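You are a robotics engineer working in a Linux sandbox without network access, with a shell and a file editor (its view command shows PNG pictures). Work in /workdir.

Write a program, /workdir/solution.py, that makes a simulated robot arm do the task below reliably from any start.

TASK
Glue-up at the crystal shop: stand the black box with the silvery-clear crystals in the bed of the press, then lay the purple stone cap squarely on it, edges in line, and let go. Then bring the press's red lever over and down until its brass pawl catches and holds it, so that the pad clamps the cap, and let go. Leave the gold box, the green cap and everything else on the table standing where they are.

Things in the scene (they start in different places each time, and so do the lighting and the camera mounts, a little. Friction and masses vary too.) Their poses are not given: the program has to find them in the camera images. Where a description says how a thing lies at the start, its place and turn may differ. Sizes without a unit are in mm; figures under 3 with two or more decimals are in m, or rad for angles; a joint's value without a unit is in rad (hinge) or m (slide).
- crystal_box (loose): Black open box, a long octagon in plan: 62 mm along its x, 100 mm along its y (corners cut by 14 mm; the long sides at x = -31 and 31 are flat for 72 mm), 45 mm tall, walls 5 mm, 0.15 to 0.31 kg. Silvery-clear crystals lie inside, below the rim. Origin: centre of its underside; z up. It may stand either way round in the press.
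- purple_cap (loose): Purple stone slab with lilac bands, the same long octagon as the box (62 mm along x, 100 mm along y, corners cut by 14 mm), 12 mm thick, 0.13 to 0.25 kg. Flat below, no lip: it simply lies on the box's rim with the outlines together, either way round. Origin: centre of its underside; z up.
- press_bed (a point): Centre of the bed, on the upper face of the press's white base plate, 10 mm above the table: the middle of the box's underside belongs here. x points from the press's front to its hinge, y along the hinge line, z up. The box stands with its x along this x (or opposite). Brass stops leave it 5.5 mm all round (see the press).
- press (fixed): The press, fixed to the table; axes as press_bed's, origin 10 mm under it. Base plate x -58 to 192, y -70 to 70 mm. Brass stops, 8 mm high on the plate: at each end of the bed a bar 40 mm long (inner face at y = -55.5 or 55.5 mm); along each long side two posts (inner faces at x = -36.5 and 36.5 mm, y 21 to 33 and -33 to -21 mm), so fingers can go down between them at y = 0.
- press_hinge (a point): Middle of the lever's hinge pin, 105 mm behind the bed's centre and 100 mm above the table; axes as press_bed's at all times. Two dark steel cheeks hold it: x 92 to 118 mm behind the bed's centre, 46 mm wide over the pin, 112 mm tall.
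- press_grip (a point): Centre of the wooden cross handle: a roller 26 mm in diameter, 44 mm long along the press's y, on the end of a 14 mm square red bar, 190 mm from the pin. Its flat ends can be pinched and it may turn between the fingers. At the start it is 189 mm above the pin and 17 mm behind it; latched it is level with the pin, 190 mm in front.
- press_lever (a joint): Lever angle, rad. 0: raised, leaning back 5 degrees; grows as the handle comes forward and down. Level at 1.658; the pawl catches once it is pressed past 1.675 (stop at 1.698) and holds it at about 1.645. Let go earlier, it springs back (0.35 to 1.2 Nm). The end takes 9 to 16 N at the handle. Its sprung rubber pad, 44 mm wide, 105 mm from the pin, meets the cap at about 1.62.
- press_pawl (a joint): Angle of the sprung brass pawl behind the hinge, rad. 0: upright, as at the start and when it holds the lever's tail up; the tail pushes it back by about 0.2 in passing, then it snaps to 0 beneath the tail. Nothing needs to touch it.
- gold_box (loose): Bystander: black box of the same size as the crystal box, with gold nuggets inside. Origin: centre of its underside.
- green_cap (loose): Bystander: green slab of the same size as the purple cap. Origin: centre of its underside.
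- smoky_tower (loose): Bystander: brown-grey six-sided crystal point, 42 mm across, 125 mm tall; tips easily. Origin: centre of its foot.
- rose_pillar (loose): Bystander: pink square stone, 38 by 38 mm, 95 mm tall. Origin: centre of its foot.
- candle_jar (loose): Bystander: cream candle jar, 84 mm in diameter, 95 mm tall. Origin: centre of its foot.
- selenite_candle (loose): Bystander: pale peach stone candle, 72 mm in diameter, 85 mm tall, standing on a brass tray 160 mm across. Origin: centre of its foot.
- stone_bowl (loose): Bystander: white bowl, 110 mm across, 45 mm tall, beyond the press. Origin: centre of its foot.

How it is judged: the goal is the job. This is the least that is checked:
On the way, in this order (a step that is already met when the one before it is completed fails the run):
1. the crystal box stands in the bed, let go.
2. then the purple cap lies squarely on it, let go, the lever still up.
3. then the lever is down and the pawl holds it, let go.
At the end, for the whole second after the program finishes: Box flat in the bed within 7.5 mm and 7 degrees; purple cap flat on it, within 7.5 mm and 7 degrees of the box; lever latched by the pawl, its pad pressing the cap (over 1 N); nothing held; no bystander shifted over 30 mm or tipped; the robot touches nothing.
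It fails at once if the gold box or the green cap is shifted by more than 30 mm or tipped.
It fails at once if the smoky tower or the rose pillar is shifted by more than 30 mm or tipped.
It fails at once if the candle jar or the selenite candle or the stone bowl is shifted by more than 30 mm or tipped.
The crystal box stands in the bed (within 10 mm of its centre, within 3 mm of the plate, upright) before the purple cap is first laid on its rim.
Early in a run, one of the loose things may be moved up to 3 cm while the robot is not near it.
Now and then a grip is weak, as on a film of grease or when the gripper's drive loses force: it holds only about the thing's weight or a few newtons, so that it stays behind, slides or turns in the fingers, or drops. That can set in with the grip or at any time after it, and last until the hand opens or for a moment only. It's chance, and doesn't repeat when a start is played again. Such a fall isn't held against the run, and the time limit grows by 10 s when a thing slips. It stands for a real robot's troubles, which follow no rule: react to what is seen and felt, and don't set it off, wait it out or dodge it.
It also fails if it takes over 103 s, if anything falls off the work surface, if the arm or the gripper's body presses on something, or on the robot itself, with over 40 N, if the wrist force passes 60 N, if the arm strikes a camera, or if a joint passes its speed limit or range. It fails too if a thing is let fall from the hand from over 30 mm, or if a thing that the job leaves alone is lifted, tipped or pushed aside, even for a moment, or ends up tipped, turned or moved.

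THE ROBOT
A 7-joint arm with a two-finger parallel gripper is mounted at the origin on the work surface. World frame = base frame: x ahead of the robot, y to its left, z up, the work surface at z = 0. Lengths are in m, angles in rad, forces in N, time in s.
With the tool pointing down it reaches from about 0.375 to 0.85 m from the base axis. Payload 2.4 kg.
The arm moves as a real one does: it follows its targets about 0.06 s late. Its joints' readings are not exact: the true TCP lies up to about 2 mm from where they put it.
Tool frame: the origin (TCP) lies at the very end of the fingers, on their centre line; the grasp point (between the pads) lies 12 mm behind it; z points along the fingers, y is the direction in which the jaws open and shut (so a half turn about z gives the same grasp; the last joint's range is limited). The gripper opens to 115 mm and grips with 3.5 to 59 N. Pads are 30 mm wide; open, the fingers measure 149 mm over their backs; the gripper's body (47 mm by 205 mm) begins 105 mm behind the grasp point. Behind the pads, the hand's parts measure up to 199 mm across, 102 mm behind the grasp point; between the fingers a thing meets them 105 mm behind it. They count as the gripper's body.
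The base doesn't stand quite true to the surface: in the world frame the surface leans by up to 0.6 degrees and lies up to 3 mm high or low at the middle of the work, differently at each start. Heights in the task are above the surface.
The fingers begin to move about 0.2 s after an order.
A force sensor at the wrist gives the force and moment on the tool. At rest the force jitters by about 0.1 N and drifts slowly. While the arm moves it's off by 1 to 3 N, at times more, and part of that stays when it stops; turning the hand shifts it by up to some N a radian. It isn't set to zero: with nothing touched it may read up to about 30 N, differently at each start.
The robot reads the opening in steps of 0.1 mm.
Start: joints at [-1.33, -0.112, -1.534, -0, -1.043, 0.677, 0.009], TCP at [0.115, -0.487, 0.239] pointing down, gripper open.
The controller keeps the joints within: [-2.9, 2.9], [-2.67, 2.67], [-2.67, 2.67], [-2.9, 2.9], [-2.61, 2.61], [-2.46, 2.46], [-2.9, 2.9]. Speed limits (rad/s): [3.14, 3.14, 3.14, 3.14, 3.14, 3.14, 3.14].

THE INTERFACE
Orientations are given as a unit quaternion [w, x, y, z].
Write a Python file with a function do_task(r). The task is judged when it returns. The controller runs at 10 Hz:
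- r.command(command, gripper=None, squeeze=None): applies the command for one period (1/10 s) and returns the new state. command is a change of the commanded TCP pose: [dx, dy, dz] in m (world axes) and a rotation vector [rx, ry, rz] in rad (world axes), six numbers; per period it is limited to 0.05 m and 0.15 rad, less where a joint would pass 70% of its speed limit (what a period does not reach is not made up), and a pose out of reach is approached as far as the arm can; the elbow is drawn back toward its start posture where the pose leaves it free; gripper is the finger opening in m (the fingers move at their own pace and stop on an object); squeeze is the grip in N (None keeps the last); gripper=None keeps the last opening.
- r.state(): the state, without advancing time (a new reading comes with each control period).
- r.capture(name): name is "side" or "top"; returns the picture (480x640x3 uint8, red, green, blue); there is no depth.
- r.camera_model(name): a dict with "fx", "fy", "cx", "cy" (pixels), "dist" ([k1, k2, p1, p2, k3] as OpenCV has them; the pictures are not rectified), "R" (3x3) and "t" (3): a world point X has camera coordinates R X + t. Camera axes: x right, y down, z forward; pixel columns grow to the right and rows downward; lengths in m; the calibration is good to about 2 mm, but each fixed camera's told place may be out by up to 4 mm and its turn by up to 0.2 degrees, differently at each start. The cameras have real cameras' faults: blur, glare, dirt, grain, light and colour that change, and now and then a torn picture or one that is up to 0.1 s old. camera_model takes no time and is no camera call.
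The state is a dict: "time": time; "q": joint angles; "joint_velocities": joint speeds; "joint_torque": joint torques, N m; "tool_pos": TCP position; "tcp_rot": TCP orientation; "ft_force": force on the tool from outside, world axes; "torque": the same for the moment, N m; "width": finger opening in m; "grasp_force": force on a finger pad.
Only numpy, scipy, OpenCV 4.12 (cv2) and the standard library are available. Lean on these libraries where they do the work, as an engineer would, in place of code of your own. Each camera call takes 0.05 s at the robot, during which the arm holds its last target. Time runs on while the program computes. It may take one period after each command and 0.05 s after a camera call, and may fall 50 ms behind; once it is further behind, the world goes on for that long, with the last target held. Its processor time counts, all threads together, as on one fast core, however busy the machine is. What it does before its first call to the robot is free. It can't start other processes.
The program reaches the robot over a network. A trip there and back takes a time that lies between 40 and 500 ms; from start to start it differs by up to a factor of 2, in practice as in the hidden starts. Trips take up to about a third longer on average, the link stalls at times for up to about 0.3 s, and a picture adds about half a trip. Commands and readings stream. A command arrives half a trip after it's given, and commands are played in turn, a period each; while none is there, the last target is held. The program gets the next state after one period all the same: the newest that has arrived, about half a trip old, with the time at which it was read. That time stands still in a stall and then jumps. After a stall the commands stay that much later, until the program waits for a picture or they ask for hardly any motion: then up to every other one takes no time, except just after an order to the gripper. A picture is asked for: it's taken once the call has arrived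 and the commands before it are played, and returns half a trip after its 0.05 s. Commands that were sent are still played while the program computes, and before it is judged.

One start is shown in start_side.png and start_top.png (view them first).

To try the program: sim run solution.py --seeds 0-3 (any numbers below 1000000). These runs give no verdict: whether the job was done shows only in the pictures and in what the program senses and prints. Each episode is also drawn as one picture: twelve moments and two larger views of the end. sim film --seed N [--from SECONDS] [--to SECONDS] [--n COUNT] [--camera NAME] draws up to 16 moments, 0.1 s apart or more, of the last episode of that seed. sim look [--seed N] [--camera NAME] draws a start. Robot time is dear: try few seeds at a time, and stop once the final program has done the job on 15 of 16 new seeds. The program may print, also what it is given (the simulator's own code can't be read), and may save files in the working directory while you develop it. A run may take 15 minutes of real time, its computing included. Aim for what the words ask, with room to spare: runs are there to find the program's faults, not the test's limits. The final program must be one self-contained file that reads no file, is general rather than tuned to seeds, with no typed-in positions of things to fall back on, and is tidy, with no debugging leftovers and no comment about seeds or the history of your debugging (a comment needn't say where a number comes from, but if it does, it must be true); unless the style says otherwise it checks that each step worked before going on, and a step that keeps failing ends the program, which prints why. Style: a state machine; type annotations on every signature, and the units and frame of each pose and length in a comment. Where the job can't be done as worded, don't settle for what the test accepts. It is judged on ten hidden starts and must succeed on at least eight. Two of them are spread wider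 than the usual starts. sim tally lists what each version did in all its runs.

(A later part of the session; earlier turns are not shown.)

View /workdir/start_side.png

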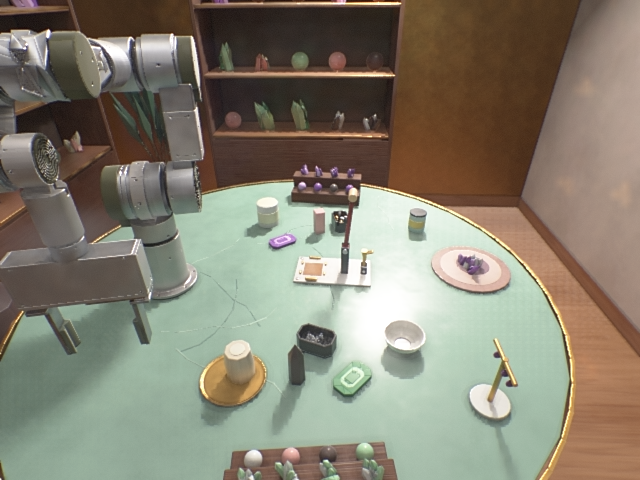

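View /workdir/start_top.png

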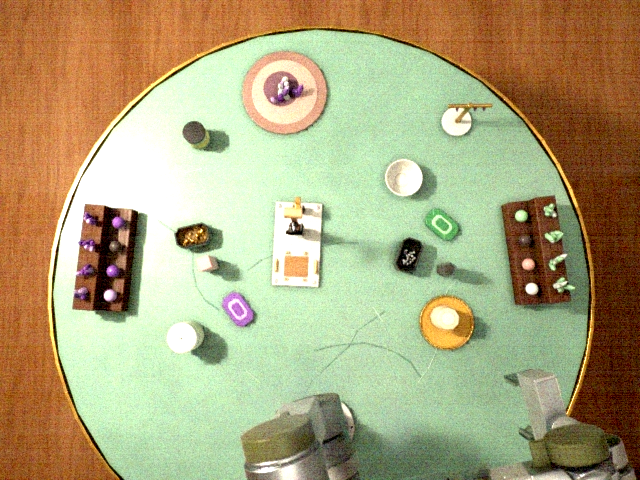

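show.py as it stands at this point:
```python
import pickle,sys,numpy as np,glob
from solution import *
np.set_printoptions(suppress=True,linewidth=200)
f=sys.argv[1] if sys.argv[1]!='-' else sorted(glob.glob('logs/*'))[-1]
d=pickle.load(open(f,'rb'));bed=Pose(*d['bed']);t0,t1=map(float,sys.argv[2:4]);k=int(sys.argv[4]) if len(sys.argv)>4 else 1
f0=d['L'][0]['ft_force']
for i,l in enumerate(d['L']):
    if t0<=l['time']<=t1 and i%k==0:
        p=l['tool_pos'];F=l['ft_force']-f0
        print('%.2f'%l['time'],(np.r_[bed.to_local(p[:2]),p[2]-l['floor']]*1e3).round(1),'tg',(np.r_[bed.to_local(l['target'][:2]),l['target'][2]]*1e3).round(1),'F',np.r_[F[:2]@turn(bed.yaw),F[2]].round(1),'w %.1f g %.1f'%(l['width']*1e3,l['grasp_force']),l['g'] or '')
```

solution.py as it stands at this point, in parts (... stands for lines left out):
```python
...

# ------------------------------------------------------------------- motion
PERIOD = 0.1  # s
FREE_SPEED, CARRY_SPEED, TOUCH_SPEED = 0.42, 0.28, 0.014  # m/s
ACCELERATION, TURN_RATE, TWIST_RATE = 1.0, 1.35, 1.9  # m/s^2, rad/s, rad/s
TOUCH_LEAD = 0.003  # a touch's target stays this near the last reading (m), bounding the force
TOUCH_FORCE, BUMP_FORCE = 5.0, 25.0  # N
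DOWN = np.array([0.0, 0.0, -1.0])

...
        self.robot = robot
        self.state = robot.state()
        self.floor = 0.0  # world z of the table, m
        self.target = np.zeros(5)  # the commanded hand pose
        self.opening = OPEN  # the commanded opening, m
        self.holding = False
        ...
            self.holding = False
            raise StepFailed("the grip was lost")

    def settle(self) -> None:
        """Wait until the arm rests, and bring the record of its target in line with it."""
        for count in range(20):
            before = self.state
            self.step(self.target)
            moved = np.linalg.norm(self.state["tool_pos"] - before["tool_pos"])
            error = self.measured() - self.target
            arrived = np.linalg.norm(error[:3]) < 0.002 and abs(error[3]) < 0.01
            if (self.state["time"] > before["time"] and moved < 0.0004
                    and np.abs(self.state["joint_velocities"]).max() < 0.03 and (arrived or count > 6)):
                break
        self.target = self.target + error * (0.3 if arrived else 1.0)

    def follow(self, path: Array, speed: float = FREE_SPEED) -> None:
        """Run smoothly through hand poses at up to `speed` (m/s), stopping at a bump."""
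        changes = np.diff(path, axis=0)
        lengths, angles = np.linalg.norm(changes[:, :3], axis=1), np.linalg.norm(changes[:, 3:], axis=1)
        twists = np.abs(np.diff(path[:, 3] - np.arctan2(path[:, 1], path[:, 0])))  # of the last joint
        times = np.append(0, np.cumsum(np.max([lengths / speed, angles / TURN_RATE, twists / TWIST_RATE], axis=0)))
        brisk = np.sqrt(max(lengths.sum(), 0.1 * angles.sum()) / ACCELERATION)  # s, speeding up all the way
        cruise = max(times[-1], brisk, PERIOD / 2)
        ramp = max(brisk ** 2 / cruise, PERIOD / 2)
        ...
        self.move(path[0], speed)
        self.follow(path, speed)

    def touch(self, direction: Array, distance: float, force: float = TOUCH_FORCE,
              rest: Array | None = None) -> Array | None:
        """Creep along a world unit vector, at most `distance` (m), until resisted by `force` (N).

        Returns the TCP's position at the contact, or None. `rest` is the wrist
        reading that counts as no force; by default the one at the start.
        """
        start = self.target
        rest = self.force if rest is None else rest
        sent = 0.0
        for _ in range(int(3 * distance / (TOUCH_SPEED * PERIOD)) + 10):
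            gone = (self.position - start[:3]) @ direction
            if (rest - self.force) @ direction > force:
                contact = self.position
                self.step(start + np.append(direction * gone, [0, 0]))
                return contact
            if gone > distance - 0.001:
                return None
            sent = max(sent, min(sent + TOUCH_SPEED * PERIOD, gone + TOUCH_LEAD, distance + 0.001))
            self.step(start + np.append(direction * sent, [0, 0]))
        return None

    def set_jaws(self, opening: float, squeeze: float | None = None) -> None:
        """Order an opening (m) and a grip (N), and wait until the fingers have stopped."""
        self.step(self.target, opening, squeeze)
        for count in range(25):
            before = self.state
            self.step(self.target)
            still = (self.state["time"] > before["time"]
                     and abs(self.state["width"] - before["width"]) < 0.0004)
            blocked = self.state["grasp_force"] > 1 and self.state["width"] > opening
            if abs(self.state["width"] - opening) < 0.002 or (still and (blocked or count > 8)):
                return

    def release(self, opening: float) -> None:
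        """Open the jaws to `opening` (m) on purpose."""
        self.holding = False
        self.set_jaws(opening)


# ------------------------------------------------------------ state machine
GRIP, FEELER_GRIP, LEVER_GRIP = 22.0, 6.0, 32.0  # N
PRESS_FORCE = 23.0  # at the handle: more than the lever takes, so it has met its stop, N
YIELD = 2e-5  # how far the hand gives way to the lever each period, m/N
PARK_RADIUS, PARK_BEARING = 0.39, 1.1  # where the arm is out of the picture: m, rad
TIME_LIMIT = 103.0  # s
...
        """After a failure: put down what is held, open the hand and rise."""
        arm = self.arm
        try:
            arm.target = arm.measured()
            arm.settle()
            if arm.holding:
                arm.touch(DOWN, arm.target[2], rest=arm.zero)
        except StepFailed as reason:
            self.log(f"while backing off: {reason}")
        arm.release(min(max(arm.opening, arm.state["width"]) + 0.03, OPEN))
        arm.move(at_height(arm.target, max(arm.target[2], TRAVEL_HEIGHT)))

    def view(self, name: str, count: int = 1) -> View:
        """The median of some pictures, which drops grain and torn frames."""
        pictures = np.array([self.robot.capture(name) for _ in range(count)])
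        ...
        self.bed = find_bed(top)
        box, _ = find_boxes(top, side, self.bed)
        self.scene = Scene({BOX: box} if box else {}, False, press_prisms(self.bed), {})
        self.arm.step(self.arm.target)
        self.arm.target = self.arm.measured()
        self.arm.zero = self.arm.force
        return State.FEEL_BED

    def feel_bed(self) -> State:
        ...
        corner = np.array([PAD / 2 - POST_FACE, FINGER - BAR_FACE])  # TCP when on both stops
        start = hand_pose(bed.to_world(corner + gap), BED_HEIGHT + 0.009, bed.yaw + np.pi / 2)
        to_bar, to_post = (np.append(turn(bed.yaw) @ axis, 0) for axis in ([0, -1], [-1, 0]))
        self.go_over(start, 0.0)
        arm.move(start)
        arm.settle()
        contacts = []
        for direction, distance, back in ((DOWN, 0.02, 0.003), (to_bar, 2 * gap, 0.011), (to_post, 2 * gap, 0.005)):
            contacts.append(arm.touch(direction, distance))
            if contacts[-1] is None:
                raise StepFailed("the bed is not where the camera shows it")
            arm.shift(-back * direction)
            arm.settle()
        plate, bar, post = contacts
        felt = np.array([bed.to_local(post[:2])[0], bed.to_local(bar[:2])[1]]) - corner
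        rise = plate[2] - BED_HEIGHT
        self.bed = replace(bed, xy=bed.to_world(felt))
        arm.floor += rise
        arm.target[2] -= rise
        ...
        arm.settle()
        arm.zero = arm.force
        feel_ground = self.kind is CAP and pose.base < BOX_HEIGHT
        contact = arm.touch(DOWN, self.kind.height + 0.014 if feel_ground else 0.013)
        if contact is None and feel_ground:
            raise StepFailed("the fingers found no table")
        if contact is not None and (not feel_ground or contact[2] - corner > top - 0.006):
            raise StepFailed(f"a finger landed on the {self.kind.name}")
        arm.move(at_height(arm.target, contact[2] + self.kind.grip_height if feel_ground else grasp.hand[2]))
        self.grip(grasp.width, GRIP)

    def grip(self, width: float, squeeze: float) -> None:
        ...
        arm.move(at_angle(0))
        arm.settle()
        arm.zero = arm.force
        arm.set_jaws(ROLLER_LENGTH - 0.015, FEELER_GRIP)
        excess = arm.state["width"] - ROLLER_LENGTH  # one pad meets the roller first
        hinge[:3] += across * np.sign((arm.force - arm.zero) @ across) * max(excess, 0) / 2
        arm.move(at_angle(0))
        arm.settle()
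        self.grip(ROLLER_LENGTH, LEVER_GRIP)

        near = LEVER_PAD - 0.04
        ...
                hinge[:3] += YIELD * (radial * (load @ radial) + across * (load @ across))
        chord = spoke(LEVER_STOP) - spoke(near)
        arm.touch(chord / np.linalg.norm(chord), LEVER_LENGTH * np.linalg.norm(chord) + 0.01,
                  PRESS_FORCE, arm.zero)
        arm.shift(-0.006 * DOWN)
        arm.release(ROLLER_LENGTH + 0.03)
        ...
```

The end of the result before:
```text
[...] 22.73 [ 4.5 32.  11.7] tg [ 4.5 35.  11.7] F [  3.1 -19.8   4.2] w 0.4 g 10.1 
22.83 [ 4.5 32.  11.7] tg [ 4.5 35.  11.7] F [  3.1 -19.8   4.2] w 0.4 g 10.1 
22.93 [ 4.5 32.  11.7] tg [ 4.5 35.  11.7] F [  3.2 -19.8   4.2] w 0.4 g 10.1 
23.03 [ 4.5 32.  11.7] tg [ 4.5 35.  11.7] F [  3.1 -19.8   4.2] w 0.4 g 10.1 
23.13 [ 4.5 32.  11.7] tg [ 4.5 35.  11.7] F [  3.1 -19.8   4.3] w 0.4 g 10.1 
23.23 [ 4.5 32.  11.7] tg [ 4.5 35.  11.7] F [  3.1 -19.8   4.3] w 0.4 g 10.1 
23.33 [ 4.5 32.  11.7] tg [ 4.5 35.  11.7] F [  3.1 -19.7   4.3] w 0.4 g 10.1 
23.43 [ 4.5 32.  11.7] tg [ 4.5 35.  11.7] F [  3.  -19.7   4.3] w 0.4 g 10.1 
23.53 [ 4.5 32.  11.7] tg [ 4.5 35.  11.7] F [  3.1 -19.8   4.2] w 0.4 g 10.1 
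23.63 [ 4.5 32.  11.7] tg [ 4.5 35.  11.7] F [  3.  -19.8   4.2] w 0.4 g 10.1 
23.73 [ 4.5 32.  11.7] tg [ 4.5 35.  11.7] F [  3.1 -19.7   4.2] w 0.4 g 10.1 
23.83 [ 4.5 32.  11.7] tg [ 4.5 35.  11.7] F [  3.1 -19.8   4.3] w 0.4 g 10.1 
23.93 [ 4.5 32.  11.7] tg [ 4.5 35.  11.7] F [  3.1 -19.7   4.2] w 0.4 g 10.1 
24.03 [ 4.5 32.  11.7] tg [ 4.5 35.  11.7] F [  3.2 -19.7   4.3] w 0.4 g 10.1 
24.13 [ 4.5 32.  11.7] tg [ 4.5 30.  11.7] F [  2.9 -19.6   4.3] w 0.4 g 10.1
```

```bash
cd /workdir; python - <<'E'
s=open('solution.py').read()
a=s.index('    def settle(');b=s.index('    def follow')
s=s[:a]+'''    def settle(self) -> None:
        """Wait until the arm is at its target, or has come to rest short of it."""
        for count in range(15):
            before = self.state
            self.step(self.target)
            moved = np.linalg.norm(self.state["tool_pos"] - before["tool_pos"])
            arrived = np.linalg.norm(self.position - self.target[:3]) < 0.0015
            if self.state["time"] > before["time"] and moved < 0.0012 and (arrived or count > 3):
                return

    def synchronise(self) -> None:
        """Take the arm's pose, at rest and touching nothing, as the record of its target."""
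        self.settle()
        poses = []
        for _ in range(2):
            self.step(self.target)
            poses.append(self.measured())
        self.target = np.mean(poses, axis=0)

'''+s[b:]
a=s.index('    def touch(');b=s.index('    def set_jaws')
s=s[:a]+'''    def touch(self, direction: Array, distance: float, force: float = TOUCH_FORCE,
              lead: float = TOUCH_LEAD) -> Array | None:
        """Creep along a world unit vector, at most `distance` (m), until resisted by `force` (N).

        Returns the TCP's position at the contact, or None. The target never runs more than
        `lead` (m) ahead of the last reading, which bounds the force if the link stalls.
        """
        start, sent = self.target, 0.0
        for _ in range(int(2 * distance / (TOUCH_SPEED * PERIOD)) + 10):
            gone = (self.position - start[:3]) @ direction
            if (self.zero - self.force) @ direction > force:
                contact = self.position
                self.step(start + np.append(direction * gone, [0, 0]))
                return contact
            if gone > distance:
                return None
            sent = max(sent, min(sent + TOUCH_SPEED * PERIOD, gone + lead))
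            self.step(start + np.append(direction * sent, [0, 0]))
        return None

    def unload(self, direction: Array, gap: float) -> None:
        """Come to rest `gap` (m) from what was just touched along a world unit vector.

        The arm keeps pressing until its target is well clear, so it draws back further first.
        """
        contact = self.target
        for count in range(1, 12):
            self.step(contact - np.append(direction * min(0.004 * count, 0.008 + 0.001 * count), [0, 0]))
            if (contact[:3] - self.position) @ direction > 0.0005:
                break
        self.move(contact - np.append(direction * gap, [0, 0]))
        self.settle()

    def tare(self) -> None:
        """Let the arm come to rest and take the wrist reading as no force."""
        self.settle()
        self.zero = self.force

'''+s[b:]
s=s.replace("0.42, 0.28, 0.014","0.42, 0.28, 0.018")
s=s.replace("TOUCH_LEAD = 0.003  # a touch's target stays this near the last reading (m), bounding the force","TOUCH_LEAD = 0.0045  # m").replace("5.0, 25.0  # N","4.5, 25.0  # N")
s=s.replace('''            arm.target = arm.measured()
            arm.settle()
            if arm.holding:
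                arm.touch(DOWN, arm.target[2], rest=arm.zero)''','''            arm.settle()
            arm.move(arm.measured())
            if arm.holding:
                arm.touch(DOWN, arm.target[2])''')
s=s.replace("        arm.move(at_height(arm.target, max(arm.target[2], TRAVEL_HEIGHT)))\n","        arm.move(at_height(arm.target, max(arm.target[2], TRAVEL_HEIGHT)))\n        arm.synchronise()\n")
s=s.replace('''        self.arm.step(self.arm.target)
        self.arm.target = self.arm.measured()
        self.arm.zero = self.arm.force
''','')
s=s.replace("        self.target = np.zeros(5)  # the commanded hand pose","        self.target = self.measured()  # the commanded hand pose")
a=s.index("        self.go_over(start, 0.0)");b=s.index("        plate, bar, post = contacts")
s=s[:a]+'''        self.go_over(start, 0.0)
        arm.move(at_height(start, 0.04))
        arm.synchronise()
        arm.move(start)
        arm.tare()
        contacts = []
        for direction, distance, back in ((DOWN, 0.02, 0.004), (to_bar, 2 * gap, 0.011), (to_post, 2 * gap, 0.005)):
            contacts.append(arm.touch(direction, distance))
            if contacts[-1] is None:
                raise StepFailed("the bed is not where the camera shows it")
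            arm.unload(direction, back)
'''+s[b:]
s=s.replace("        arm.settle()\n        arm.zero = arm.force\n","        arm.tare()\n")
s=s.replace("        arm.move(at_height(arm.target, contact[2] + self.kind.grip_height if feel_ground else grasp.hand[2]))\n","""        if feel_ground:
            arm.unload(DOWN, self.kind.grip_height)
        else:
            arm.move(grasp.hand)
""")
s=s.replace("self.kind.height + 0.014 if feel_ground else 0.013","self.kind.height + 0.014 if feel_ground else 0.01")
s=s.replace("        arm.settle()\n        contact = arm.touch(DOWN, base + self.kind.sag + 0.012, rest=arm.zero)","        arm.settle()\n        contact = arm.touch(DOWN, base + self.kind.sag + 0.012)")
a=s.index("        arm.set_jaws(ROLLER_LENGTH - 0.015, FEELER_GRIP)");b=s.index("        self.grip(ROLLER_LENGTH")
s=s[:a]+s[b:]
s=s.replace("GRIP, FEELER_GRIP, LEVER_GRIP = 22.0, 6.0, 32.0","GRIP, LEVER_GRIP = 22.0, 32.0").replace("PRESS_FORCE, arm.zero)","PRESS_FORCE, 0.009)").replace("YIELD = 2e-5","YIELD = 3e-5")
open('solution.py','w').write(s)
s+=open('wrap.txt').read()
s=s.replace("        plate, bar, post = contacts\n","""        plate, bar, post = contacts
        arm.shift(-0.016*to_post); arm.shift(-0.055*to_bar); arm.settle(); b2=arm.touch(-to_bar,0.03); arm.unload(-to_bar,0.01)
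        print('half width', BAR_FACE-abs((b2-bar)@to_bar)/2)
""")
open('dev1.py','w').write(s)
E
sim run dev1.py --seeds 1
```

```text
seed 1: ran (77.56 s, 2.2 s of it while the program computed)
  peaks (forces smoothed over 0.04 s; joint_speed as a share of its limit): {'wrist_N': 25.98, 'joint_speed': 0.31}
  printed:
      0.0 s  FIND_PRESS
      0.0 s  FEEL_BED
    half width 0.01576485503062175
     16.5 s  bed felt [ 3.1 -9. ] mm from where it was seen, table at -1.0 mm
     16.5 s  INSPECT
     19.0 s  crystal box: 89 mm of room for a grip by its ends
     19.0 s  PLACE
     29.0 s  crystal box set down -1.4 mm above the expected height
     29.5 s  INSPECT
     32.2 s  crystal box is off by [ 2.5 -3.1] mm, -2.6 degrees
     32.2 s  crystal box: 12 mm of room for a grip by its ends
     32.2 s  PLACE
     42.4 s  crystal box set down -1.8 mm above the expected height
     43.0 s  INSPECT
     45.7 s  crystal box is off by [ 0.8 -3. ] mm, -2.1 degrees
     45.7 s  purple cap: 17 mm of room for a grip by its ends
     45.7 s  PLACE
     56.8 s  purple cap set down 6.7 mm above the expected height
     57.3 s  INSPECT
     59.9 s  crystal box is off by [ 0.8 -3. ] mm, -2.1 degrees
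     59.9 s  purple cap is off by [ 1.4 -1.1] mm, 0.0 degrees
     59.9 s  PULL_LEVER
     75.4 s  lever seen at 1.65 rad
     75.4 s  done: the cap is clamped on the box
    /workdir/logs/219645_12684.pkl
seed 1 drawn, picture: /workdir/pics/film_22_1.png
1 run
```

View /workdir/pics/film_22_1.png

```bash
cd /workdir; python show.py - 5.5 16.6 | cut -c1-110; echo; python show.py - 21 30 2;  python show.py - 54 57.5; python show.py - 63 75 2
```

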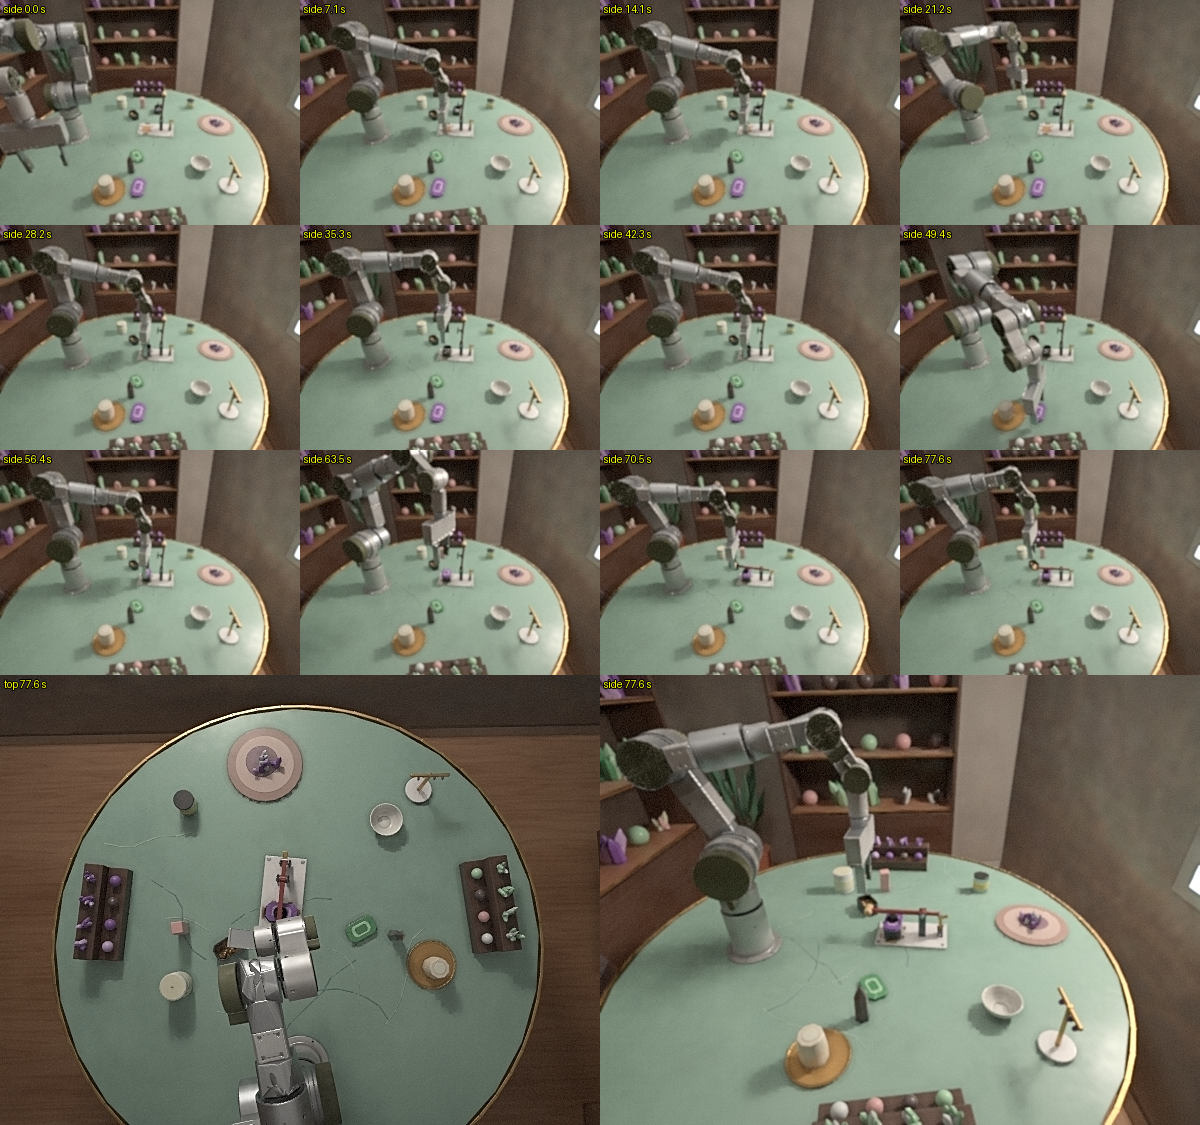

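```text
5.51 [-11.  -18.1  43.4] tg [-11.6 -16.5  40. ] F [0.7 0.8 0.3] w 0.4 g 0.0 
5.61 [-11.6 -18.4  43. ] tg [-11.6 -16.5  40. ] F [-0.   0.7 -0.3] w 0.4 g 0.0 
5.71 [-10.8 -18.3  43.3] tg [-11.6 -16.5  40. ] F [0.5 0.7 0. ] w 0.4 g 0.0 
5.81 [-11.1 -18.4  43.1] tg [-11.2 -18.4  43.2] F [ 0.1  0.4 -0.1] w 0.4 g 0.0 
5.91 [-10.8 -18.3  43.2] tg [-11.2 -18.2  40.9] F [-0.2  0.8  0.3] w 0.4 g 0.0 
6.01 [-10.5 -18.3  40.7] tg [-11.4 -17.4  31.1] F [-1.   0.2  1.2] w 0.4 g 0.0 
6.11 [ -8.8 -18.   31.3] tg [-11.5 -16.6  21.3] F [0.8 1.4 0.2] w 0.4 g 0.0 
6.21 [-12.9 -18.4  19.4] tg [-11.6 -16.5  19. ] F [ 0.5  1.1 -1.4] w 0.4 g 0.0 
6.31 [-13.6 -18.1  17.4] tg [-11.6 -16.5  19. ] F [ 0.2  0.9 -0.7] w 0.4 g 0.0 
6.42 [-12.  -17.9  17.8] tg [-11.6 -16.5  19. ] F [0.7 1.  0.2] w 0.4 g 0.0 
6.51 [-12.2 -17.7  17.6] tg [-11.6 -16.5  19. ] F [ 0.8  0.5 -0.2] w 0.4 g 0.0 
6.61 [-12.1 -17.7  17.7] tg [-11.6 -16.5  19. ] F [ 0.5  0.7 -0.3] w 0.4 g 0.0 
6.71 [-12.2 -17.3  17.7] tg [-11.6 -16.5  19. ] F [-0.1  0.3  0.5] w 0.4 g 0.0 
6.81 [-12.1 -17.   18.1] tg [-11.6 -16.5  17.2] F [ 0.3  0.7 -0. ] w 0.4 g 0.0 
6.91 [-11.5 -16.5  17.5] tg [-11.6 -16.5  15.4] F [ 0.2  0.7 -0.2] w 0.4 g 0.0 
7.01 [-10.8 -16.2  16.7] tg [-11.6 -16.5  13.6] F [0.5 0.6 0.1] w 0.4 g 0.0 
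7.11 [-10.5 -16.1  15.4] tg [-11.6 -16.5  13. ] F [0.4 1.1 0.1] w 0.4 g 0.0 
7.21 [-11.3 -16.2  14. ] tg [-11.6 -16.5  12.2] F [-0.1  0.4 -0.1] w 0.4 g 0.0 
7.31 [-11.3 -16.2  12.7] tg [-11.6 -16.5  10.9] F [0.  0.4 0.3] w 0.4 g 0.0 
7.41 [-11.6 -16.3  10.9] tg [-11.6 -16.5   9.5] F [0.2 0.3 0.3] w 0.4 g 0.0 
7.51 [-11.9 -16.4   9.3] tg [-11.6 -16.5   8.2] F [0.1 0.5 0.2] w 0.4 g 0.0 
7.61 [-11.4 -16.4   9. ] tg [-11.6 -16.5   6.4] F [-1.3  0.5  7.4] w 0.4 g 3.4 
7.71 [-11.4 -16.4   8.9] tg [-11.6 -16.5   4.8] F [-3.   0.4 23.9] w 0.4 g 12.2 
7.81 [-11.4 -16.4   8.9] tg [-11.6 -16.5   9. ] F [-4.   0.5 26.1] w 0.4 g 12.9 
7.91 [-11.4 -16.4   9. ] tg [-11.6 -16.5  13. ] F [-2.5  0.3 17. ] w 0.4 g 8.4 
8.01 [-11.7 -16.4   9.2] tg [-11.6 -16.5  17. ] F [ 1.5  0.9 -0. ] w 0.4 g 0.0 
8.11 [-15.  -17.   11.9] tg [-11.6 -16.5  20. ] F [-0.5  0.5 -0.2] w 0.4 g 0.0 
8.21 [-12.7 -16.5  17.2] tg [-11.6 -16.5  21. ] F [ 0.3  1.3 -0.1] w 0.4 g 0.0 
8.31 [-11.3 -16.3  19.4] tg [-11.6 -16.5  17. ] F [0.2 0.5 0.9] w 0.4 g 0.0 
8.41 [-12.7 -16.5  18.4] tg [-11.6 -16.5  13. ] F [-0.8  0.5  0. ] w 0.4 g 0.0 
8.51 [ -9.6 -15.9  16.6] tg [-11.6 -16.5  13. ] F [ 1.6  0.9 -0.1] w 0.4 g 0.0 
8.61 [-11.2 -16.2  15. ] tg [-11.6 -16.5  13. ] F [ 0.2  1.  -0.3] w 0.4 g 0.0 
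8.71 [-11.1 -16.2  14.5] tg [-11.6 -16.5  13. ] F [0.3 0.6 0. ] w 0.4 g 0.0 
8.81 [-11.6 -16.3  13.8] tg [-11.6 -16.5  13. ] F [0.4 0.7 0.1] w 0.4 g 0.0 
8.90 [-11.8 -16.3  13.4] tg [-11.6 -16.5  13. ] F [0.1 0.7 0.1] w 0.4 g 0.0 
9.01 [-11.9 -16.3  13.2] tg [-11.6 -18.3  13. ] F [0.2 0.7 0. ] w 0.4 g 0.0 
9.11 [-12.4 -16.6  12.6] tg [-11.6 -20.1  13. ] F [0.2 0.8 0.1] w 0.4 g 0.0 
9.21 [-12.6 -18.5  12.1] tg [-11.6 -20.8  13. ] F [0.5 0.4 0.4] w 0.4 g 0.0 
9.31 [-12.5 -19.6  12. ] tg [-11.6 -21.1  13. ] F [ 0.3  1.  -0.1] w 0.4 g 0.0 
9.41 [-12.4 -20.4  11.9] tg [-11.6 -22.9  13. ] F [ 0.1  1.6 -0.1] w 0.4 g 0.0 
9.51 [-12.4 -22.9  11.5] tg [-11.6 -24.1  13. ] F [0.4 0.3 0. ] w 0.4 g 0.0 
9.60 [-12.4 -24.1  11.6] tg [-11.6 -24.9  13. ] F [0.1 1.  0.2] w 0.4 g 0.0 
9.71 [-11.7 -25.   12.4] tg [-11.6 -26.7  13. ] F [0.4 1.4 0.4] w 0.4 g 0.0 
9.80 [-11.3 -26.8  12.7] tg [-11.6 -28.5  13. ] F [0.1 0.2 0.5] w 0.4 g 0.0 
9.91 [-11.1 -28.7  12.9] tg [-11.6 -29.5  13. ] F [ 0.   0.4 -0.1] w 0.4 g 0.0 
10.01 [-11.3 -29.6  13. ] tg [-11.6 -31.3  13. ] F [ 0.3  1.  -0.1] w 0.4 g 0.0 
10.11 [-11.6 -31.6  12.9] tg [-11.6 -33.1  13. ] F [0.4 0.6 0.2] w 0.4 g 0.0 
10.21 [-11.7 -33.4  12.9] tg [-11.6 -34.1  13. ] F [0.7 0.3 0.1] w 0.4 g 0.0 
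10.31 [-11.7 -34.3  13. ] tg [-11.6 -35.9  13. ] F [ 0.8  0.9 -0.1] w 0.4 g 0.0 
10.41 [-11.8 -36.3  12.9] tg [-11.6 -37.7  13. ] F [0.5 0.5 0. ] w 0.4 g 0.0 
10.51 [-11.9 -38.   12.9] tg [-11.6 -38.8  13. ] F [0.8 0.5 0.1] w 0.4 g 0.0 
10.61 [-11.9 -38.4  13. ] tg [-11.6 -40.6  13. ] F [ 0.3  3.7 -0.3] w 0.4 g 1.2 
10.71 [-11.9 -38.5  13. ] tg [-11.6 -42.4  13. ] F [-0.3  8.5  0. ] w 0.4 g 3.9 
10.81 [-11.9 -38.5  13. ] tg [-11.6 -42.9  13. ] F [-0.6 11.3  0.1] w 0.4 g 5.3 
10.91 [-11.9 -38.5  13. ] tg [-11.6 -38.5  13. ] F [-0.4 11.3  0.4] w 0.4 g 5.3 
11.01 [-11.9 -38.3  13. ] tg [-11.6 -34.5  13. ] F [ 1.3  1.  -0.4] w 0.4 g 0.2 
11.11 [-12.7 -35.2  13. ] tg [-11.6 -30.5  13. ] F [ 0.3  0.8 -0.1] w 0.4 g 0.0 
11.21 [-13.2 -31.1  12.7] tg [-11.6 -27.5  13. ] F [0.5 0.6 0.2] w 0.4 g 0.0 
11.31 [-13.2 -27.9  12.5] tg [-11.6 -27.5  13. ] F [0.4 1.8 0.1] w 0.4 g 0.0 
11.41 [-12.7 -28.   12.7] tg [-11.6 -27.5  13. ] F [ 0.7  0.4 -0.1] w 0.4 g 0.0 
11.51 [-12.4 -27.8  12.8] tg [-11.6 -27.5  13. ] F [ 0.7  0.4 -0. ] w 0.4 g 0.0 
11.61 [-12.3 -27.6  12.8] tg [-13.4 -27.5  13. ] F [0.5 0.5 0. ] w 0.4 g 0.0 
11.71 [-12.4 -27.2  12.9] tg [-15.2 -27.5  13. ] F [ 0.7  0.4 -0.4] w 0.4 g 0.0 
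11.81 [-13.6 -27.   13.3] tg [-16.8 -27.5  13. ] F [ 0.5  0.7 -0.1] w 0.4 g 0.0 
11.91 [-16.8 -27.2  13.1] tg [-16.9 -27.5  13. ] F [-0.4  0.8  0.3] w 0.4 g 0.0 
12.01 [-16.7 -27.3  13.1] tg [-18.1 -27.5  13. ] F [ 1.2  0.4 -0.1] w 0.4 g 0.0 
12.11 [-18.4 -27.5  13. ] tg [-19.9 -27.5  13. ] F [ 0.6  0.7 -0.4] w 0.4 g 0.0 
12.21 [-20.6 -27.5  13. ] tg [-21.2 -27.5  13. ] F [0.3 0.8 0.3] w 0.4 g 0.0 
12.31 [-21.3 -27.5  13.1] tg [-22.9 -27.5  13. ] F [ 1.2  0.6 -0.2] w 0.4 g 0.3 
12.41 [-21.4 -27.5  13.2] tg [-24.7 -27.5  13. ] F [ 3.1 -0.3 -1.9] w 0.4 g 1.3 
12.51 [-21.5 -27.5  13.4] tg [-25.8 -27.5  13. ] F [ 5.7 -0.8 -4.6] w 0.4 g 2.7 
12.61 [-21.5 -27.4  13.6] tg [-25.9 -27.5  13. ] F [ 6.6 -0.6 -4.8] w 0.4 g 3.1 
12.71 [-21.5 -27.4  13.6] tg [-21.5 -27.5  13. ] F [ 6.5 -0.5 -3.9] w 0.4 g 3.1 
12.81 [-21.4 -27.4  13.3] tg [-17.5 -27.5  13. ] F [ 2.8 -0.7  1.5] w 0.4 g 1.3 
12.91 [-21.  -26.6  12.6] tg [-13.5 -27.5  13. ] F [ 0.2  0.8 -0.1] w 0.4 g 0.0 
13.01 [-16.1 -26.2  12.3] tg [-10.5 -27.5  13. ] F [0.7 0.  0.6] w 0.4 g 0.0 
13.11 [-11.8 -26.4  12.5] tg [ -9.5 -27.5  13. ] F [1.  1.1 0.3] w 0.4 g 0.0 
13.21 [-11.  -26.9  12.5] tg [-13.  -27.5  13. ] F [1.1 0.4 0.2] w 0.4 g 0.0 
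13.30 [-11.9 -26.9  13.1] tg [-16.5 -27.5  13. ] F [1.2 1.4 0.2] w 0.4 g 0.0 
13.41 [-16.6 -27.7  13.3] tg [-16.5 -27.5  13. ] F [-0.9  0.2 -0.2] w 0.4 g 0.0 
13.51 [-16.1 -27.8  13.2] tg [-16.5 -27.5  13. ] F [0.6 0.7 0.4] w 0.4 g 0.0 
13.61 [-16.2 -27.7  13.1] tg [-16.5 -27.5  13. ] F [ 0.5  0.6 -0.1] w 0.4 g 0.0 
13.71 [-16.5 -27.7  13. ] tg [-13.3 -27.5  13. ] F [ 0.2  0.9 -0.1] w 0.4 g 0.0 
13.81 [-15.3 -27.6  12.7] tg [ -3.7 -27.5  13. ] F [-1.7  0.5 -0.3] w 0.4 g 0.0 
13.91 [ -2.6 -27.6  12.9] tg [ -0.5 -27.5  13. ] F [ 3.3  0.2 -0.1] w 0.4 g 0.0 
14.01 [ -0.8 -27.4  12.4] tg [ -0.5 -25.3  13. ] F [ 1.1  0.6 -0.1] w 0.4 g 0.0 
14.11 [ -1.8 -26.4  12.3] tg [ -0.5 -10.4  13. ] F [ 0.4 -4.3  0.1] w 0.4 g 0.0 
14.21 [-0.7 -8.5 13. ] tg [-0.5 10.4 13. ] F [ 0.2 -0.2  1. ] w 0.4 g 0.0 
14.31 [-0.2 13.  13.1] tg [-0.5 25.3 13. ] F [0.3 2.8 0.1] w 0.4 g 0.0 
14.40 [-0.4 25.5 12.8] tg [-0.5 27.5 13. ] F [0.5 3.4 0.6] w 0.4 g 0.0 
14.51 [-0.8 26.9 12.7] tg [-0.5 27.5 13. ] F [ 0.6  0.3 -0.3] w 0.4 g 0.0 
14.61 [-0.9 27.3 12.8] tg [-0.5 27.5 13. ] F [ 0.7  1.1 -0. ] w 0.4 g 0.0 
14.71 [-1.1 27.3 12.7] tg [-0.5 27.5 13. ] F [0.3 1.1 0. ] w 0.4 g 0.0 
14.81 [-0.8 27.  12.8] tg [-0.5 29.3 13. ] F [ 0.6  0.  -0.2] w 0.4 g 0.0 
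14.91 [-0.5 29.2 13.2] tg [-0.5 31.1 13. ] F [0.3 0.9 0.3] w 0.4 g 0.0 
15.01 [-0.7 31.  13.1] tg [-0.5 31.5 13. ] F [0.5 0.5 0.1] w 0.4 g 0.0 
15.11 [-0.8 31.5 13. ] tg [-0.5 33.3 13. ] F [ 0.4 -0.6  0.1] w 0.4 g 0.0 
15.21 [-0.9 33.7 13. ] tg [-0.5 35.1 13. ] F [ 0.2  0.5 -0.4] w 0.4 g 0.0 
15.31 [-0.8 35.5 12.9] tg [-0.5 36.  13. ] F [ 0.2  1.1 -0.4] w 0.4 g 0.0 
15.41 [-0.9 36.3 12.9] tg [-0.5 37.8 13. ] F [0.6 0.2 0.1] w 0.4 g 0.0 
15.51 [-0.9 38.4 12.9] tg [-0.5 39.6 13. ] F [ 0.6  0.8 -0.1] w 0.4 g 0.0 
15.61 [-0.8 40.1 12.9] tg [-0.5 40.8 13. ] F [ 0.3  0.6 -0.3] w 0.4 g 0.0 
15.71 [-0.8 40.9 12.9] tg [-0.5 42.6 13. ] F [ 0.6 -1.4  0.4] w 0.4 g 1.3 
15.81 [-0.9 41.  13. ] tg [-0.5 44.4 13. ] F [ 1.7 -6.9  1.2] w 0.4 g 3.8 
15.91 [-0.9 41.  13. ] tg [-0.5 45.4 13. ] F [  2.  -10.5   1.7] w 0.4 g 5.6 
16.01 [-0.9 41.  13. ] tg [-0.5 41.  13. ] F [  1.9 -10.9   1.7] w 0.4 g 5.7 
16.11 [-0.8 40.9 12.9] tg [-0.5 37.  13. ] F [-0.7 -2.5  1.6] w 0.4 g 1.3 
16.21 [ 0.  39.2 13.1] tg [-0.5 33.  13. ] F [0.1 1.1 0. ] w 0.4 g 0.0 
16.31 [ 0.4 34.7 13. ] tg [-0.5 30.  13. ] F [ 0.7  1.  -0.2] w 0.4 g 0.0 
16.41 [ 0.  31.1 13.1] tg [-0.5 31.  13. ] F [ 0.4 -0.7 -0.1] w 0.4 g 0.0 
16.52 [-0.2 31.9 13.1] tg [-0.5 31.  13. ] F [ 0.   1.3 -0. ] w 0.4 g 0.0 

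21.08 [-305.   271.9  159. ] tg [-276.6  279.3  160. ] F [-2.8 -0.3 -0.5] w 115.0 g 0.0 
21.28 [-236.4  286.7  157.4] tg [-205.2  290.1  160. ] F [ 0.9  1.4 -1.3] w 115.0 g 0.0 
21.48 [-161.8  290.3  156.6] tg [-129.   288.8  160. ] F [ 0.4  1.2 -1.4] w 115.0 g 0.0 
21.68 [-85.5 281.5 155.7] tg [-53.1 275.2 160. ] F [1.6 1.2 0.9] w 115.0 g 0.0 
21.88 [-11.4 261.4 154.8] tg [ 18.4 251.4 160. ] F [ 0.  -0.1  0.2] w 115.0 g 0.0 
22.08 [ 43.6 237.8 152.9] tg [ 52.9 235.9 160. ] F [ 4.   0.1 -0.2] w 115.0 g 0.0 
22.28 [ 52.3 235.2 157. ] tg [ 54.1 235.3 160. ] F [0.4 1.2 1.4] w 115.0 g 0.0 
22.48 [ 53.4 235.9 156.8] tg [ 54.1 235.3 145.8] F [-0.7  0.3  1.6] w 115.0 g 0.0 
22.68 [ 56.1 237.5 119.6] tg [ 54.1 235.3  91.4] F [ 1.  -0.3  1.2] w 115.0 g 0.0 
22.88 [ 52.5 235.2  62.5] tg [ 54.1 235.3  53.6] F [ 1.2  1.6 -1.8] w 115.0 g 0.0 
23.08 [ 54.1 235.5  52.5] tg [ 54.1 235.3  52. ] F [0.8 1.3 0.4] w 115.0 g 0.0 
23.28 [ 54.5 235.7  52. ] tg [ 54.1 235.3  52. ] F [0.5 1.  0.7] w 115.0 g 0.0 
23.48 [ 55.2 236.   51.6] tg [ 54.1 235.3  48.4] F [0.4 0.4 0.2] w 115.0 g 0.0 
23.68 [ 54.4 235.5  48.2] tg [ 54.1 235.3  47.1] F [ 0.5  0.7 -0.3] w 115.0 g 0.0 
23.88 [ 54.1 235.5  46.4] tg [ 54.1 235.3  44.3] F [0.5 0.8 0.1] w 115.0 g 0.0 
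24.08 [ 53.4 235.1  42.4] tg [ 54.1 235.3  41.9] F [ 0.3  0.3 -0.3] w 115.0 g 0.0 
24.28 [ 54.  235.5  39.8] tg [ 54.1 235.3  38.3] F [0.7 0.5 0.2] w 115.0 g 0.0 
24.48 [ 54.8 236.   33.8] tg [ 54.1 235.3  23.4] F [0.6 0.5 1.3] w 115.0 g 0.0 
24.68 [ 50.5 233.3  16.1] tg [ 54.1 235.3  20. ] F [ 0.1  0.7 -1.4] w 115.0 g 0.0 
24.88 [ 51.6 233.9  16.5] tg [ 54.1 235.3  20. ] F [-0.3 -0.2 -0.8] w 110.0 g 0.0 
25.07 [ 53.1 234.9  18. ] tg [ 54.1 235.3  20. ] F [0.3 0.3 4.1] w 100.0 g 22.0 
25.28 [ 53.1 234.9  18. ] tg [ 54.1 235.3  22.6] F [ 0.7  0.9 -1.6] w 100.0 g 22.0 
25.48 [ 52.  234.2  36.6] tg [ 54.1 235.3  50.4] F [-0.7 -0.8 -2.6] w 100.0 g 22.0 
25.68 [ 57.8 238.   57.2] tg [ 53.8 233.3  53. ] F [ 1.9  1.5 -2.1] w 100.0 g 22.0 
25.88 [ 49.9 215.1  53.5] tg [ 46.2 194.   53. ] F [ 1.5  3.2 -2.7] w 100.0 g 22.0 
26.08 [ 39.4 162.6  55.2] tg [ 34.7 142.8  53. ] F [ 2.   1.5 -1.7] w 100.0 g 22.0 
26.28 [ 27.6 111.4  55.7] tg [22.5 91.8 53. ] F [ 0.7  0.4 -2.5] w 100.0 g 22.0 
26.48 [16.3 62.6 56.1] tg [10.7 40.7 53. ] F [ 0.3  1.6 -3.1] w 100.0 g 22.0 
26.68 [ 4.  11.  56.4] tg [ 0.6  1.9 53. ] F [-0.4 -3.2 -1.9] w 100.0 g 22.0 
26.88 [ 1.1  0.2 55.8] tg [ 0.   0.  51.5] F [ 0.9  2.3 -2.3] w 100.0 g 22.0 
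27.08 [-0.1 -0.7 52.1] tg [ 0.  0. 50.] F [ 0.6  0.3 -2.2] w 100.0 g 22.0 
27.28 [ 0.1 -0.8 50.7] tg [ 0.  0. 50.] F [ 0.5  0.2 -2.1] w 100.0 g 22.0 
27.48 [-0.  0. 50.] tg [ 0.   0.  48.2] F [ 0.2  0.5 -1.7] w 100.0 g 22.0 
27.68 [-1.   0.2 45.9] tg [ 0.   0.  45.5] F [ 0.7  0.4 -1.9] w 100.0 g 22.0 
27.88 [-0.   0.5 43.4] tg [ 0.   0.  41.9] F [ 0.6  0.7 -2. ] w 100.0 g 22.0 
28.08 [-0.5  0.1 39.8] tg [ 0.   0.  38.9] F [ 0.8  0.5 -1.9] w 100.0 g 22.0 
28.27 [-0.3  0.1 36.7] tg [ 0.   0.  35.3] F [ 0.5  0.1 -2. ] w 100.0 g 22.0 
28.48 [-0.3  0.1 33.4] tg [ 0.   0.  32.2] F [ 0.5  0.5 -1.7] w 100.0 g 22.0 
28.68 [-0.4  0.1 29.9] tg [ 0.   0.  28.9] F [ 0.3  0.8 -2.2] w 100.0 g 22.0 
28.88 [-0.   0.1 28.6] tg [ 0.   0.  25.5] F [-1.9  1.3 11.7] w 100.0 g 22.0 
29.08 [ 1.  -0.  28.5] tg [ 0.   0.  28.6] F [-3.2  1.1 22.9] w 100.0 g 22.0 0.115
29.28 [ 1.1 -0.  28.6] tg [ 0.   0.  28.6] F [-2.7  1.1 20.1] w 100.0 g 22.0 
29.49 [ 2.3  0.4 27.5] tg [ 0.   0.  28.6] F [3.  1.5 1.3] w 113.7 g 0.0 
29.68 [ 1.5  0.2 27.4] tg [ 0.  0. 30.] F [2.  1.3 0.1] w 115.0 g 0.0 
29.88 [-6.  -1.4 40.5] tg [ 0.   0.  64.4] F [ 0.8  0.9 -2.8] w 115.0 g 0.0 
54.02 [  19.5 -476.3   72.9] tg [  23.4 -459.3   71.5] F [ 0.2 -4.3 -0.9] w 99.8 g 22.0 
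54.12 [  22.2 -457.1   71.7] tg [  28.1 -432.7   71.5] F [ 0.5 -3.4 -1.9] w 99.8 g 22.0 
54.23 [  27.2 -425.2   71.6] tg [  31.8 -405.2   71.5] F [-0.1  1.6 -0.6] w 99.8 g 22.0 
54.32 [  31.4 -400.1   72.7] tg [  34.4 -377.6   71.5] F [ 1.  -0.1 -0.8] w 99.8 g 22.0 
54.42 [  33.9 -372.1   72.9] tg [  36.  -349.9   71.5] F [ 2.  -0.3 -0.9] w 99.8 g 22.0 
54.52 [  35.3 -344.4   73. ] tg [  36.8 -322.1   71.5] F [ 0.5  0.2 -1.5] w 99.8 g 22.0 
54.62 [  36.1 -316.7   73.2] tg [  36.9 -294.4   71.5] F [ 0.6  0.3 -2.2] w 99.8 g 22.0 
54.72 [  36.2 -289.    73.3] tg [  36.3 -266.6   71.5] F [-0.1 -0.5 -1.6] w 99.8 g 22.0 
54.82 [  35.6 -261.3   73.5] tg [  35.2 -238.9   71.5] F [ 0.4  0.5 -1. ] w 99.8 g 22.0 
54.92 [  34.5 -233.6   73.6] tg [  33.7 -211.1   71.5] F [-0.1 -0.8 -1.7] w 99.8 g 22.0 
55.02 [  33.  -205.9   73.7] tg [  31.6 -183.4   71.5] F [ 0.5  0.9 -0.8] w 99.8 g 22.0 
55.12 [  30.9 -178.3   73.8] tg [  29.  -155.8   71.5] F [ 0.1  0.3 -1.4] w 99.8 g 22.0 
55.22 [  28.3 -150.7   73.9] tg [  25.9 -128.2   71.5] F [ 0.7  0.1 -1.4] w 99.8 g 22.0 
55.32 [  25.2 -123.1   73.9] tg [  22.2 -100.7   71.5] F [ 1.3  1.  -1.3] w 99.8 g 22.0 
55.42 [ 21.4 -95.6  74. ] tg [ 17.7 -73.3  71.5] F [ 0.7 -0.4  0.3] w 99.8 g 22.0 
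55.52 [ 16.8 -68.3  74. ] tg [ 12.2 -46.1  71.5] F [ 0.1 -0.  -1.5] w 99.8 g 22.0 
55.62 [ 11.1 -41.1  74. ] tg [  5.7 -19.9  71.5] F [ 0.6  0.7 -0.8] w 99.8 g 22.0 
55.72 [  4.7 -15.7  74.1] tg [ 1.4 -5.1 71.5] F [-0.6  4.3 -1.7] w 99.8 g 11.7 
55.82 [ 0.9 -3.4 74.1] tg [ 0.8 -3.  71.5] F [-0.1  3.3 -1.5] w 99.5 g 22.0 
55.92 [ 1.3 -3.6 73.3] tg [ 0.8 -3.  69. ] F [ 0.7 -0.4 -1.4] w 99.5 g 22.0 
56.02 [ 0.2 -2.7 71.5] tg [ 0.8 -3.  66.5] F [ 0.1  1.3 -1. ] w 99.5 g 22.0 
56.12 [ 0.  -3.  68.4] tg [ 0.8 -3.  66.5] F [ 1.1  1.1 -2.2] w 99.5 g 22.0 
56.22 [-0.1 -3.6 67.4] tg [ 0.8 -3.  66.5] F [ 0.6 -0.5 -1.2] w 99.5 g 22.0 
56.32 [ 0.4 -2.9 67.2] tg [ 0.8 -3.  66.5] F [ 0.2  1.  -1.6] w 99.5 g 22.0 
56.42 [ 0.5 -3.  66.7] tg [ 0.8 -3.  64.7] F [ 0.3  0.4 -1.1] w 99.5 g 22.0 
56.52 [ 1.  -3.1 64.8] tg [ 0.8 -3.  62.9] F [ 1.1 -0.1 -1.6] w 99.5 g 22.0 
56.62 [ 0.5 -3.  63.3] tg [ 0.8 -3.  62.2] F [-0.4  0.6  2. ] w 99.5 g 22.0 
56.72 [ 0.8 -3.1 63.2] tg [ 0.8 -3.  60.4] F [-1.4  0.8  9.1] w 99.5 g 22.0 
56.82 [ 1.4 -3.1 63. ] tg [ 0.8 -3.  58.8] F [-2.4  0.6 17.9] w 99.5 g 22.0 
56.92 [ 2.3 -3.1 63. ] tg [ 0.8 -3.  63.2] F [-2.4  0.4 20.7] w 99.5 g 22.0 0.115
57.02 [ 2.3 -3.1 63. ] tg [ 0.8 -3.  63.2] F [-2.4  0.4 20.6] w 99.5 g 22.0 
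57.12 [ 2.3 -3.1 63. ] tg [ 0.8 -3.  63.2] F [-2.4  0.4 20.5] w 99.5 g 22.0 
57.22 [ 0.  -2.8 60. ] tg [ 0.8 -3.  63.2] F [-0.7  1.5 -1.7] w 104.6 g 0.0 
57.32 [ 2.9 -2.2 61.8] tg [ 0.8 -3.  63.2] F [3.3 1.7 1. ] w 113.2 g 0.0 
57.42 [-0.  -2.8 60. ] tg [ 0.8 -3.  63.2] F [-0.3  0.5 -0.9] w 114.7 g 0.0 
63.19 [ -69.1 -347.4  329.3] tg [ -42.3 -327.1  332. ] F [ 1.7 -0.2  0.4] w 74.1 g 0.0 
63.39 [  -8.2 -290.   328.8] tg [  14.6 -265.5  332. ] F [ 0.  -0.8 -0.4] w 74.1 g 0.0 
63.59 [  41.9 -223.   328.3] tg [  60.3 -195.1  332. ] F [-0.2  0.5 -0.4] w 74.1 g 0.0 
63.79 [  80.3 -148.7  327.7] tg [  94.1 -118.3  332. ] F [1.2 1.1 0.8] w 74.1 g 0.0 
63.99 [106.5 -69.4 327.1] tg [115.1 -40.  332. ] F [1.9 1.5 0.6] w 74.1 g 0.0 
64.19 [118.   -7.9 325.9] tg [121.3  -1.4 332. ] F [1.  3.2 0.8] w 74.1 g 0.0 
64.39 [120.8  -0.5 328.9] tg [121.5   0.  329.7] F [ 0.5 -0.4  1.7] w 74.1 g 0.0 
64.58 [122.8   0.2 313.4] tg [121.5   0.  290.4] F [ 0.7 -0.8  1.3] w 74.1 g 0.0 
64.79 [118.4   0.1 270.4] tg [121.5   0.  272.3] F [ 0.1  0.5 -1.6] w 74.1 g 0.0 
64.99 [121.5   0.7 273.1] tg [121.5   0.  272.3] F [0.4 1.  0.6] w 74.1 g 0.0 
65.19 [121.7   0.3 273.2] tg [121.5   0.  272.3] F [0.7 0.6 0.3] w 74.1 g 0.0 0.028999999999999998
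65.39 [121.6   0.1 273. ] tg [121.5   0.  272.3] F [0.6 0.7 0.1] w 74.1 g 0.0 
65.59 [121.4   0.  272.5] tg [121.5   0.  272.3] F [0.3 0.7 0.3] w 57.5 g 0.0 
65.79 [121.4   2.1 272.3] tg [121.5   0.  272.3] F [-0.5  7.4  2.2] w 44.0 g 32.0 
65.99 [121.4   2.1 272.3] tg [121.5   0.  272.3] F [0.2 4.9 0.5] w 44.0 g 32.0 
66.19 [121.4   2.2 272.3] tg [121.1   0.1 272.3] F [0.7 4.4 0.8] w 44.0 g 32.0 
66.39 [120.9   2.1 272.4] tg [117.6   0.4 272.6] F [ 2.5  6.4 -0.6] w 44.0 g 32.0 
66.59 [118.5   2.1 272.6] tg [110.7   0.7 272.9] F [ 4.2  8.9 -4.1] w 44.0 g 32.1 
66.79 [111.2   2.1 273. ] tg [100.5   1.2 272.8] F [ 4.2 10.3 -4.8] w 44.0 g 32.0 
66.99 [ 99.8   2.1 273.1] tg [ 87.3   1.7 271.7] F [ 5.4  8.  -3.4] w 44.0 g 32.0 
67.19 [ 85.7   2.1 272.2] tg [ 71.5   2.2 269.3] F [ 5.8  6.4 -1.7] w 44.0 g 32.0 
67.39 [ 69.2   2.  269.8] tg [ 53.7   2.6 265.1] F [5.3 4.5 0.9] w 44.0 g 32.0 
67.59 [ 50.8   2.  265.3] tg [ 34.6   2.8 258.6] F [4.5 4.3 3.2] w 44.0 g 31.9 
67.79 [ 31.    1.9 258.1] tg [ 15.    3.1 249.5] F [3.6 2.4 6.5] w 44.0 g 31.9 
67.99 [ 10.7   1.9 247.9] tg [ -4.3   3.2 237.9] F [1.6 1.9 8.5] w 44.0 g 31.9 
68.19 [ -8.8   1.8 234.8] tg [-22.4   3.3 223.9] F [1.2 1.7 9.4] w 44.0 g 31.9 
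68.39 [-26.6   1.7 219.5] tg [-38.7   3.4 208. ] F [0.5 1.  7.9] w 44.0 g 32.0 
68.59 [-42.    1.6 202.4] tg [-52.4   3.4 190.7] F [-1.1  0.1  9.1] w 44.0 g 32.0 
68.79 [-54.6   1.5 184.6] tg [-63.6   3.4 173.1] F [-1.4 -0.2  8.7] w 44.0 g 32.0 
68.99 [-64.4   1.5 167. ] tg [-72.1   3.3 155.8] F [-1.4  0.1  8.2] w 44.0 g 32.0 
69.19 [-71.5   1.4 150.2] tg [-78.2   3.3 139.8] F [0.5 0.6 7.5] w 44.0 g 32.0 
69.39 [-76.5   1.3 135.3] tg [-82.2   3.3 125.8] F [0.2 0.1 7.2] w 44.0 g 32.0 
69.59 [-79.6   1.3 122.6] tg [-84.5   3.2 114.3] F [-0.4 -0.1  7.2] w 44.0 g 32.0 
69.79 [-81.2   1.3 113.5] tg [-85.8   3.2 105.8] F [-0.6  0.9  7.3] w 44.0 g 32.0 
69.99 [-82.    1.3 107.8] tg [-86.5   3.3 100.6] F [-0.5  0.6  7.6] w 44.0 g 32.0 
70.19 [-82.3   1.3 105.1] tg [-86.8   3.3  98.9] F [-0.5  0.   7.4] w 44.0 g 32.0 
70.39 [-82.5   1.3 103.2] tg [-86.8   3.3  96.2] F [-1.2 -0.   7.2] w 44.0 g 32.0 
70.59 [-82.6   1.3 101.8] tg [-86.9   3.3  94.2] F [-1.3  0.   7.8] w 44.0 g 32.0 
70.79 [-82.9   1.3  99.2] tg [-86.9   3.3  92.8] F [-1.1  0.5  7.3] w 44.0 g 32.0 
70.99 [-83.    1.2  97.2] tg [-86.9   3.3  90.3] F [-1.4  0.4  7.2] w 44.0 g 32.0 
71.19 [-83.1   1.2  95.7] tg [-87.    3.3  88.3] F [-2.   0.   7.8] w 44.0 g 32.0 
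71.39 [-83.3   1.2  93.1] tg [-87.    3.3  86.7] F [-1.7  0.4  7.3] w 44.0 g 32.0 
71.59 [-83.4   1.2  90.9] tg [-87.1   3.3  84.1] F [-1.3  0.8  7.2] w 44.0 g 32.0 
71.79 [-83.4   1.2  89.4] tg [-87.1   3.3  81.9] F [-2.1  0.5  8.7] w 44.0 g 32.0 
71.99 [-83.5   1.2  87.1] tg [-87.1   3.3  80.5] F [-2.1  0.7  8.7] w 44.0 g 32.0 
72.19 [-83.5   1.2  84.8] tg [-87.2   3.3  78.1] F [-2.4  0.7  8.7] w 44.0 g 32.0 
72.39 [-83.5   1.2  83.7] tg [-87.2   3.3  75.9] F [-2.9  0.4  9.4] w 44.0 g 32.0 
72.59 [-83.5   1.2  81.7] tg [-87.2   3.3  74.7] F [-3.3  0.5 11.9] w 44.0 g 32.0 
72.78 [-83.4   1.2  79.8] tg [-87.3   3.3  72.8] F [-2.9  0.3 12.1] w 44.0 g 32.0 
72.99 [-83.4   1.2  78.9] tg [-87.3   3.3  70.9] F [-3.4 -0.2 13.2] w 44.0 g 32.0 
73.19 [-83.4   1.2  77.4] tg [-87.3   3.3  70. ] F [-3.7 -0.1 14.1] w 44.0 g 32.0 
73.39 [-83.3   1.2  75.6] tg [-87.4   3.3  68.5] F [-3.3 -0.1 14. ] w 44.0 g 31.9 
73.59 [-83.3   1.2  75.2] tg [-87.4   3.3  66.7] F [-4.4 -0.2 19.1] w 44.0 g 32.0 
73.69 [-83.3   1.2  75.2] tg [-87.4   3.3  66.3] F [-5.2 -0.8 23.6] w 44.0 g 32.0 
73.99 [-83.3   1.2  75.3] tg [-87.2   3.3  78.2] F [-2.4 -0.6 12.8] w 44.0 g 32.0 
74.19 [-83.5   1.2  80.5] tg [-87.2   3.3  81.2] F [1.3 2.3 6. ] w 44.0 g 32.0 
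74.39 [-83.5   1.2  82. ] tg [-87.2   3.3  81.2] F [0.1 1.5 1.7] w 44.4 g 0.1 
74.59 [-85.5   1.4  81.8] tg [-87.2   3.3  81.2] F [0.6 0.4 0.1] w 65.4 g 0.0 
74.79 [-86.2   2.7  82.2] tg [-87.2   3.3  81.2] F [0.2 0.7 0.5] w 73.9 g 0.0 
74.98 [-87.6   2.8  81.9] tg [-87.2   3.3  96.3] F [0.1 1.  0.2] w 74.1 g 0.0
```

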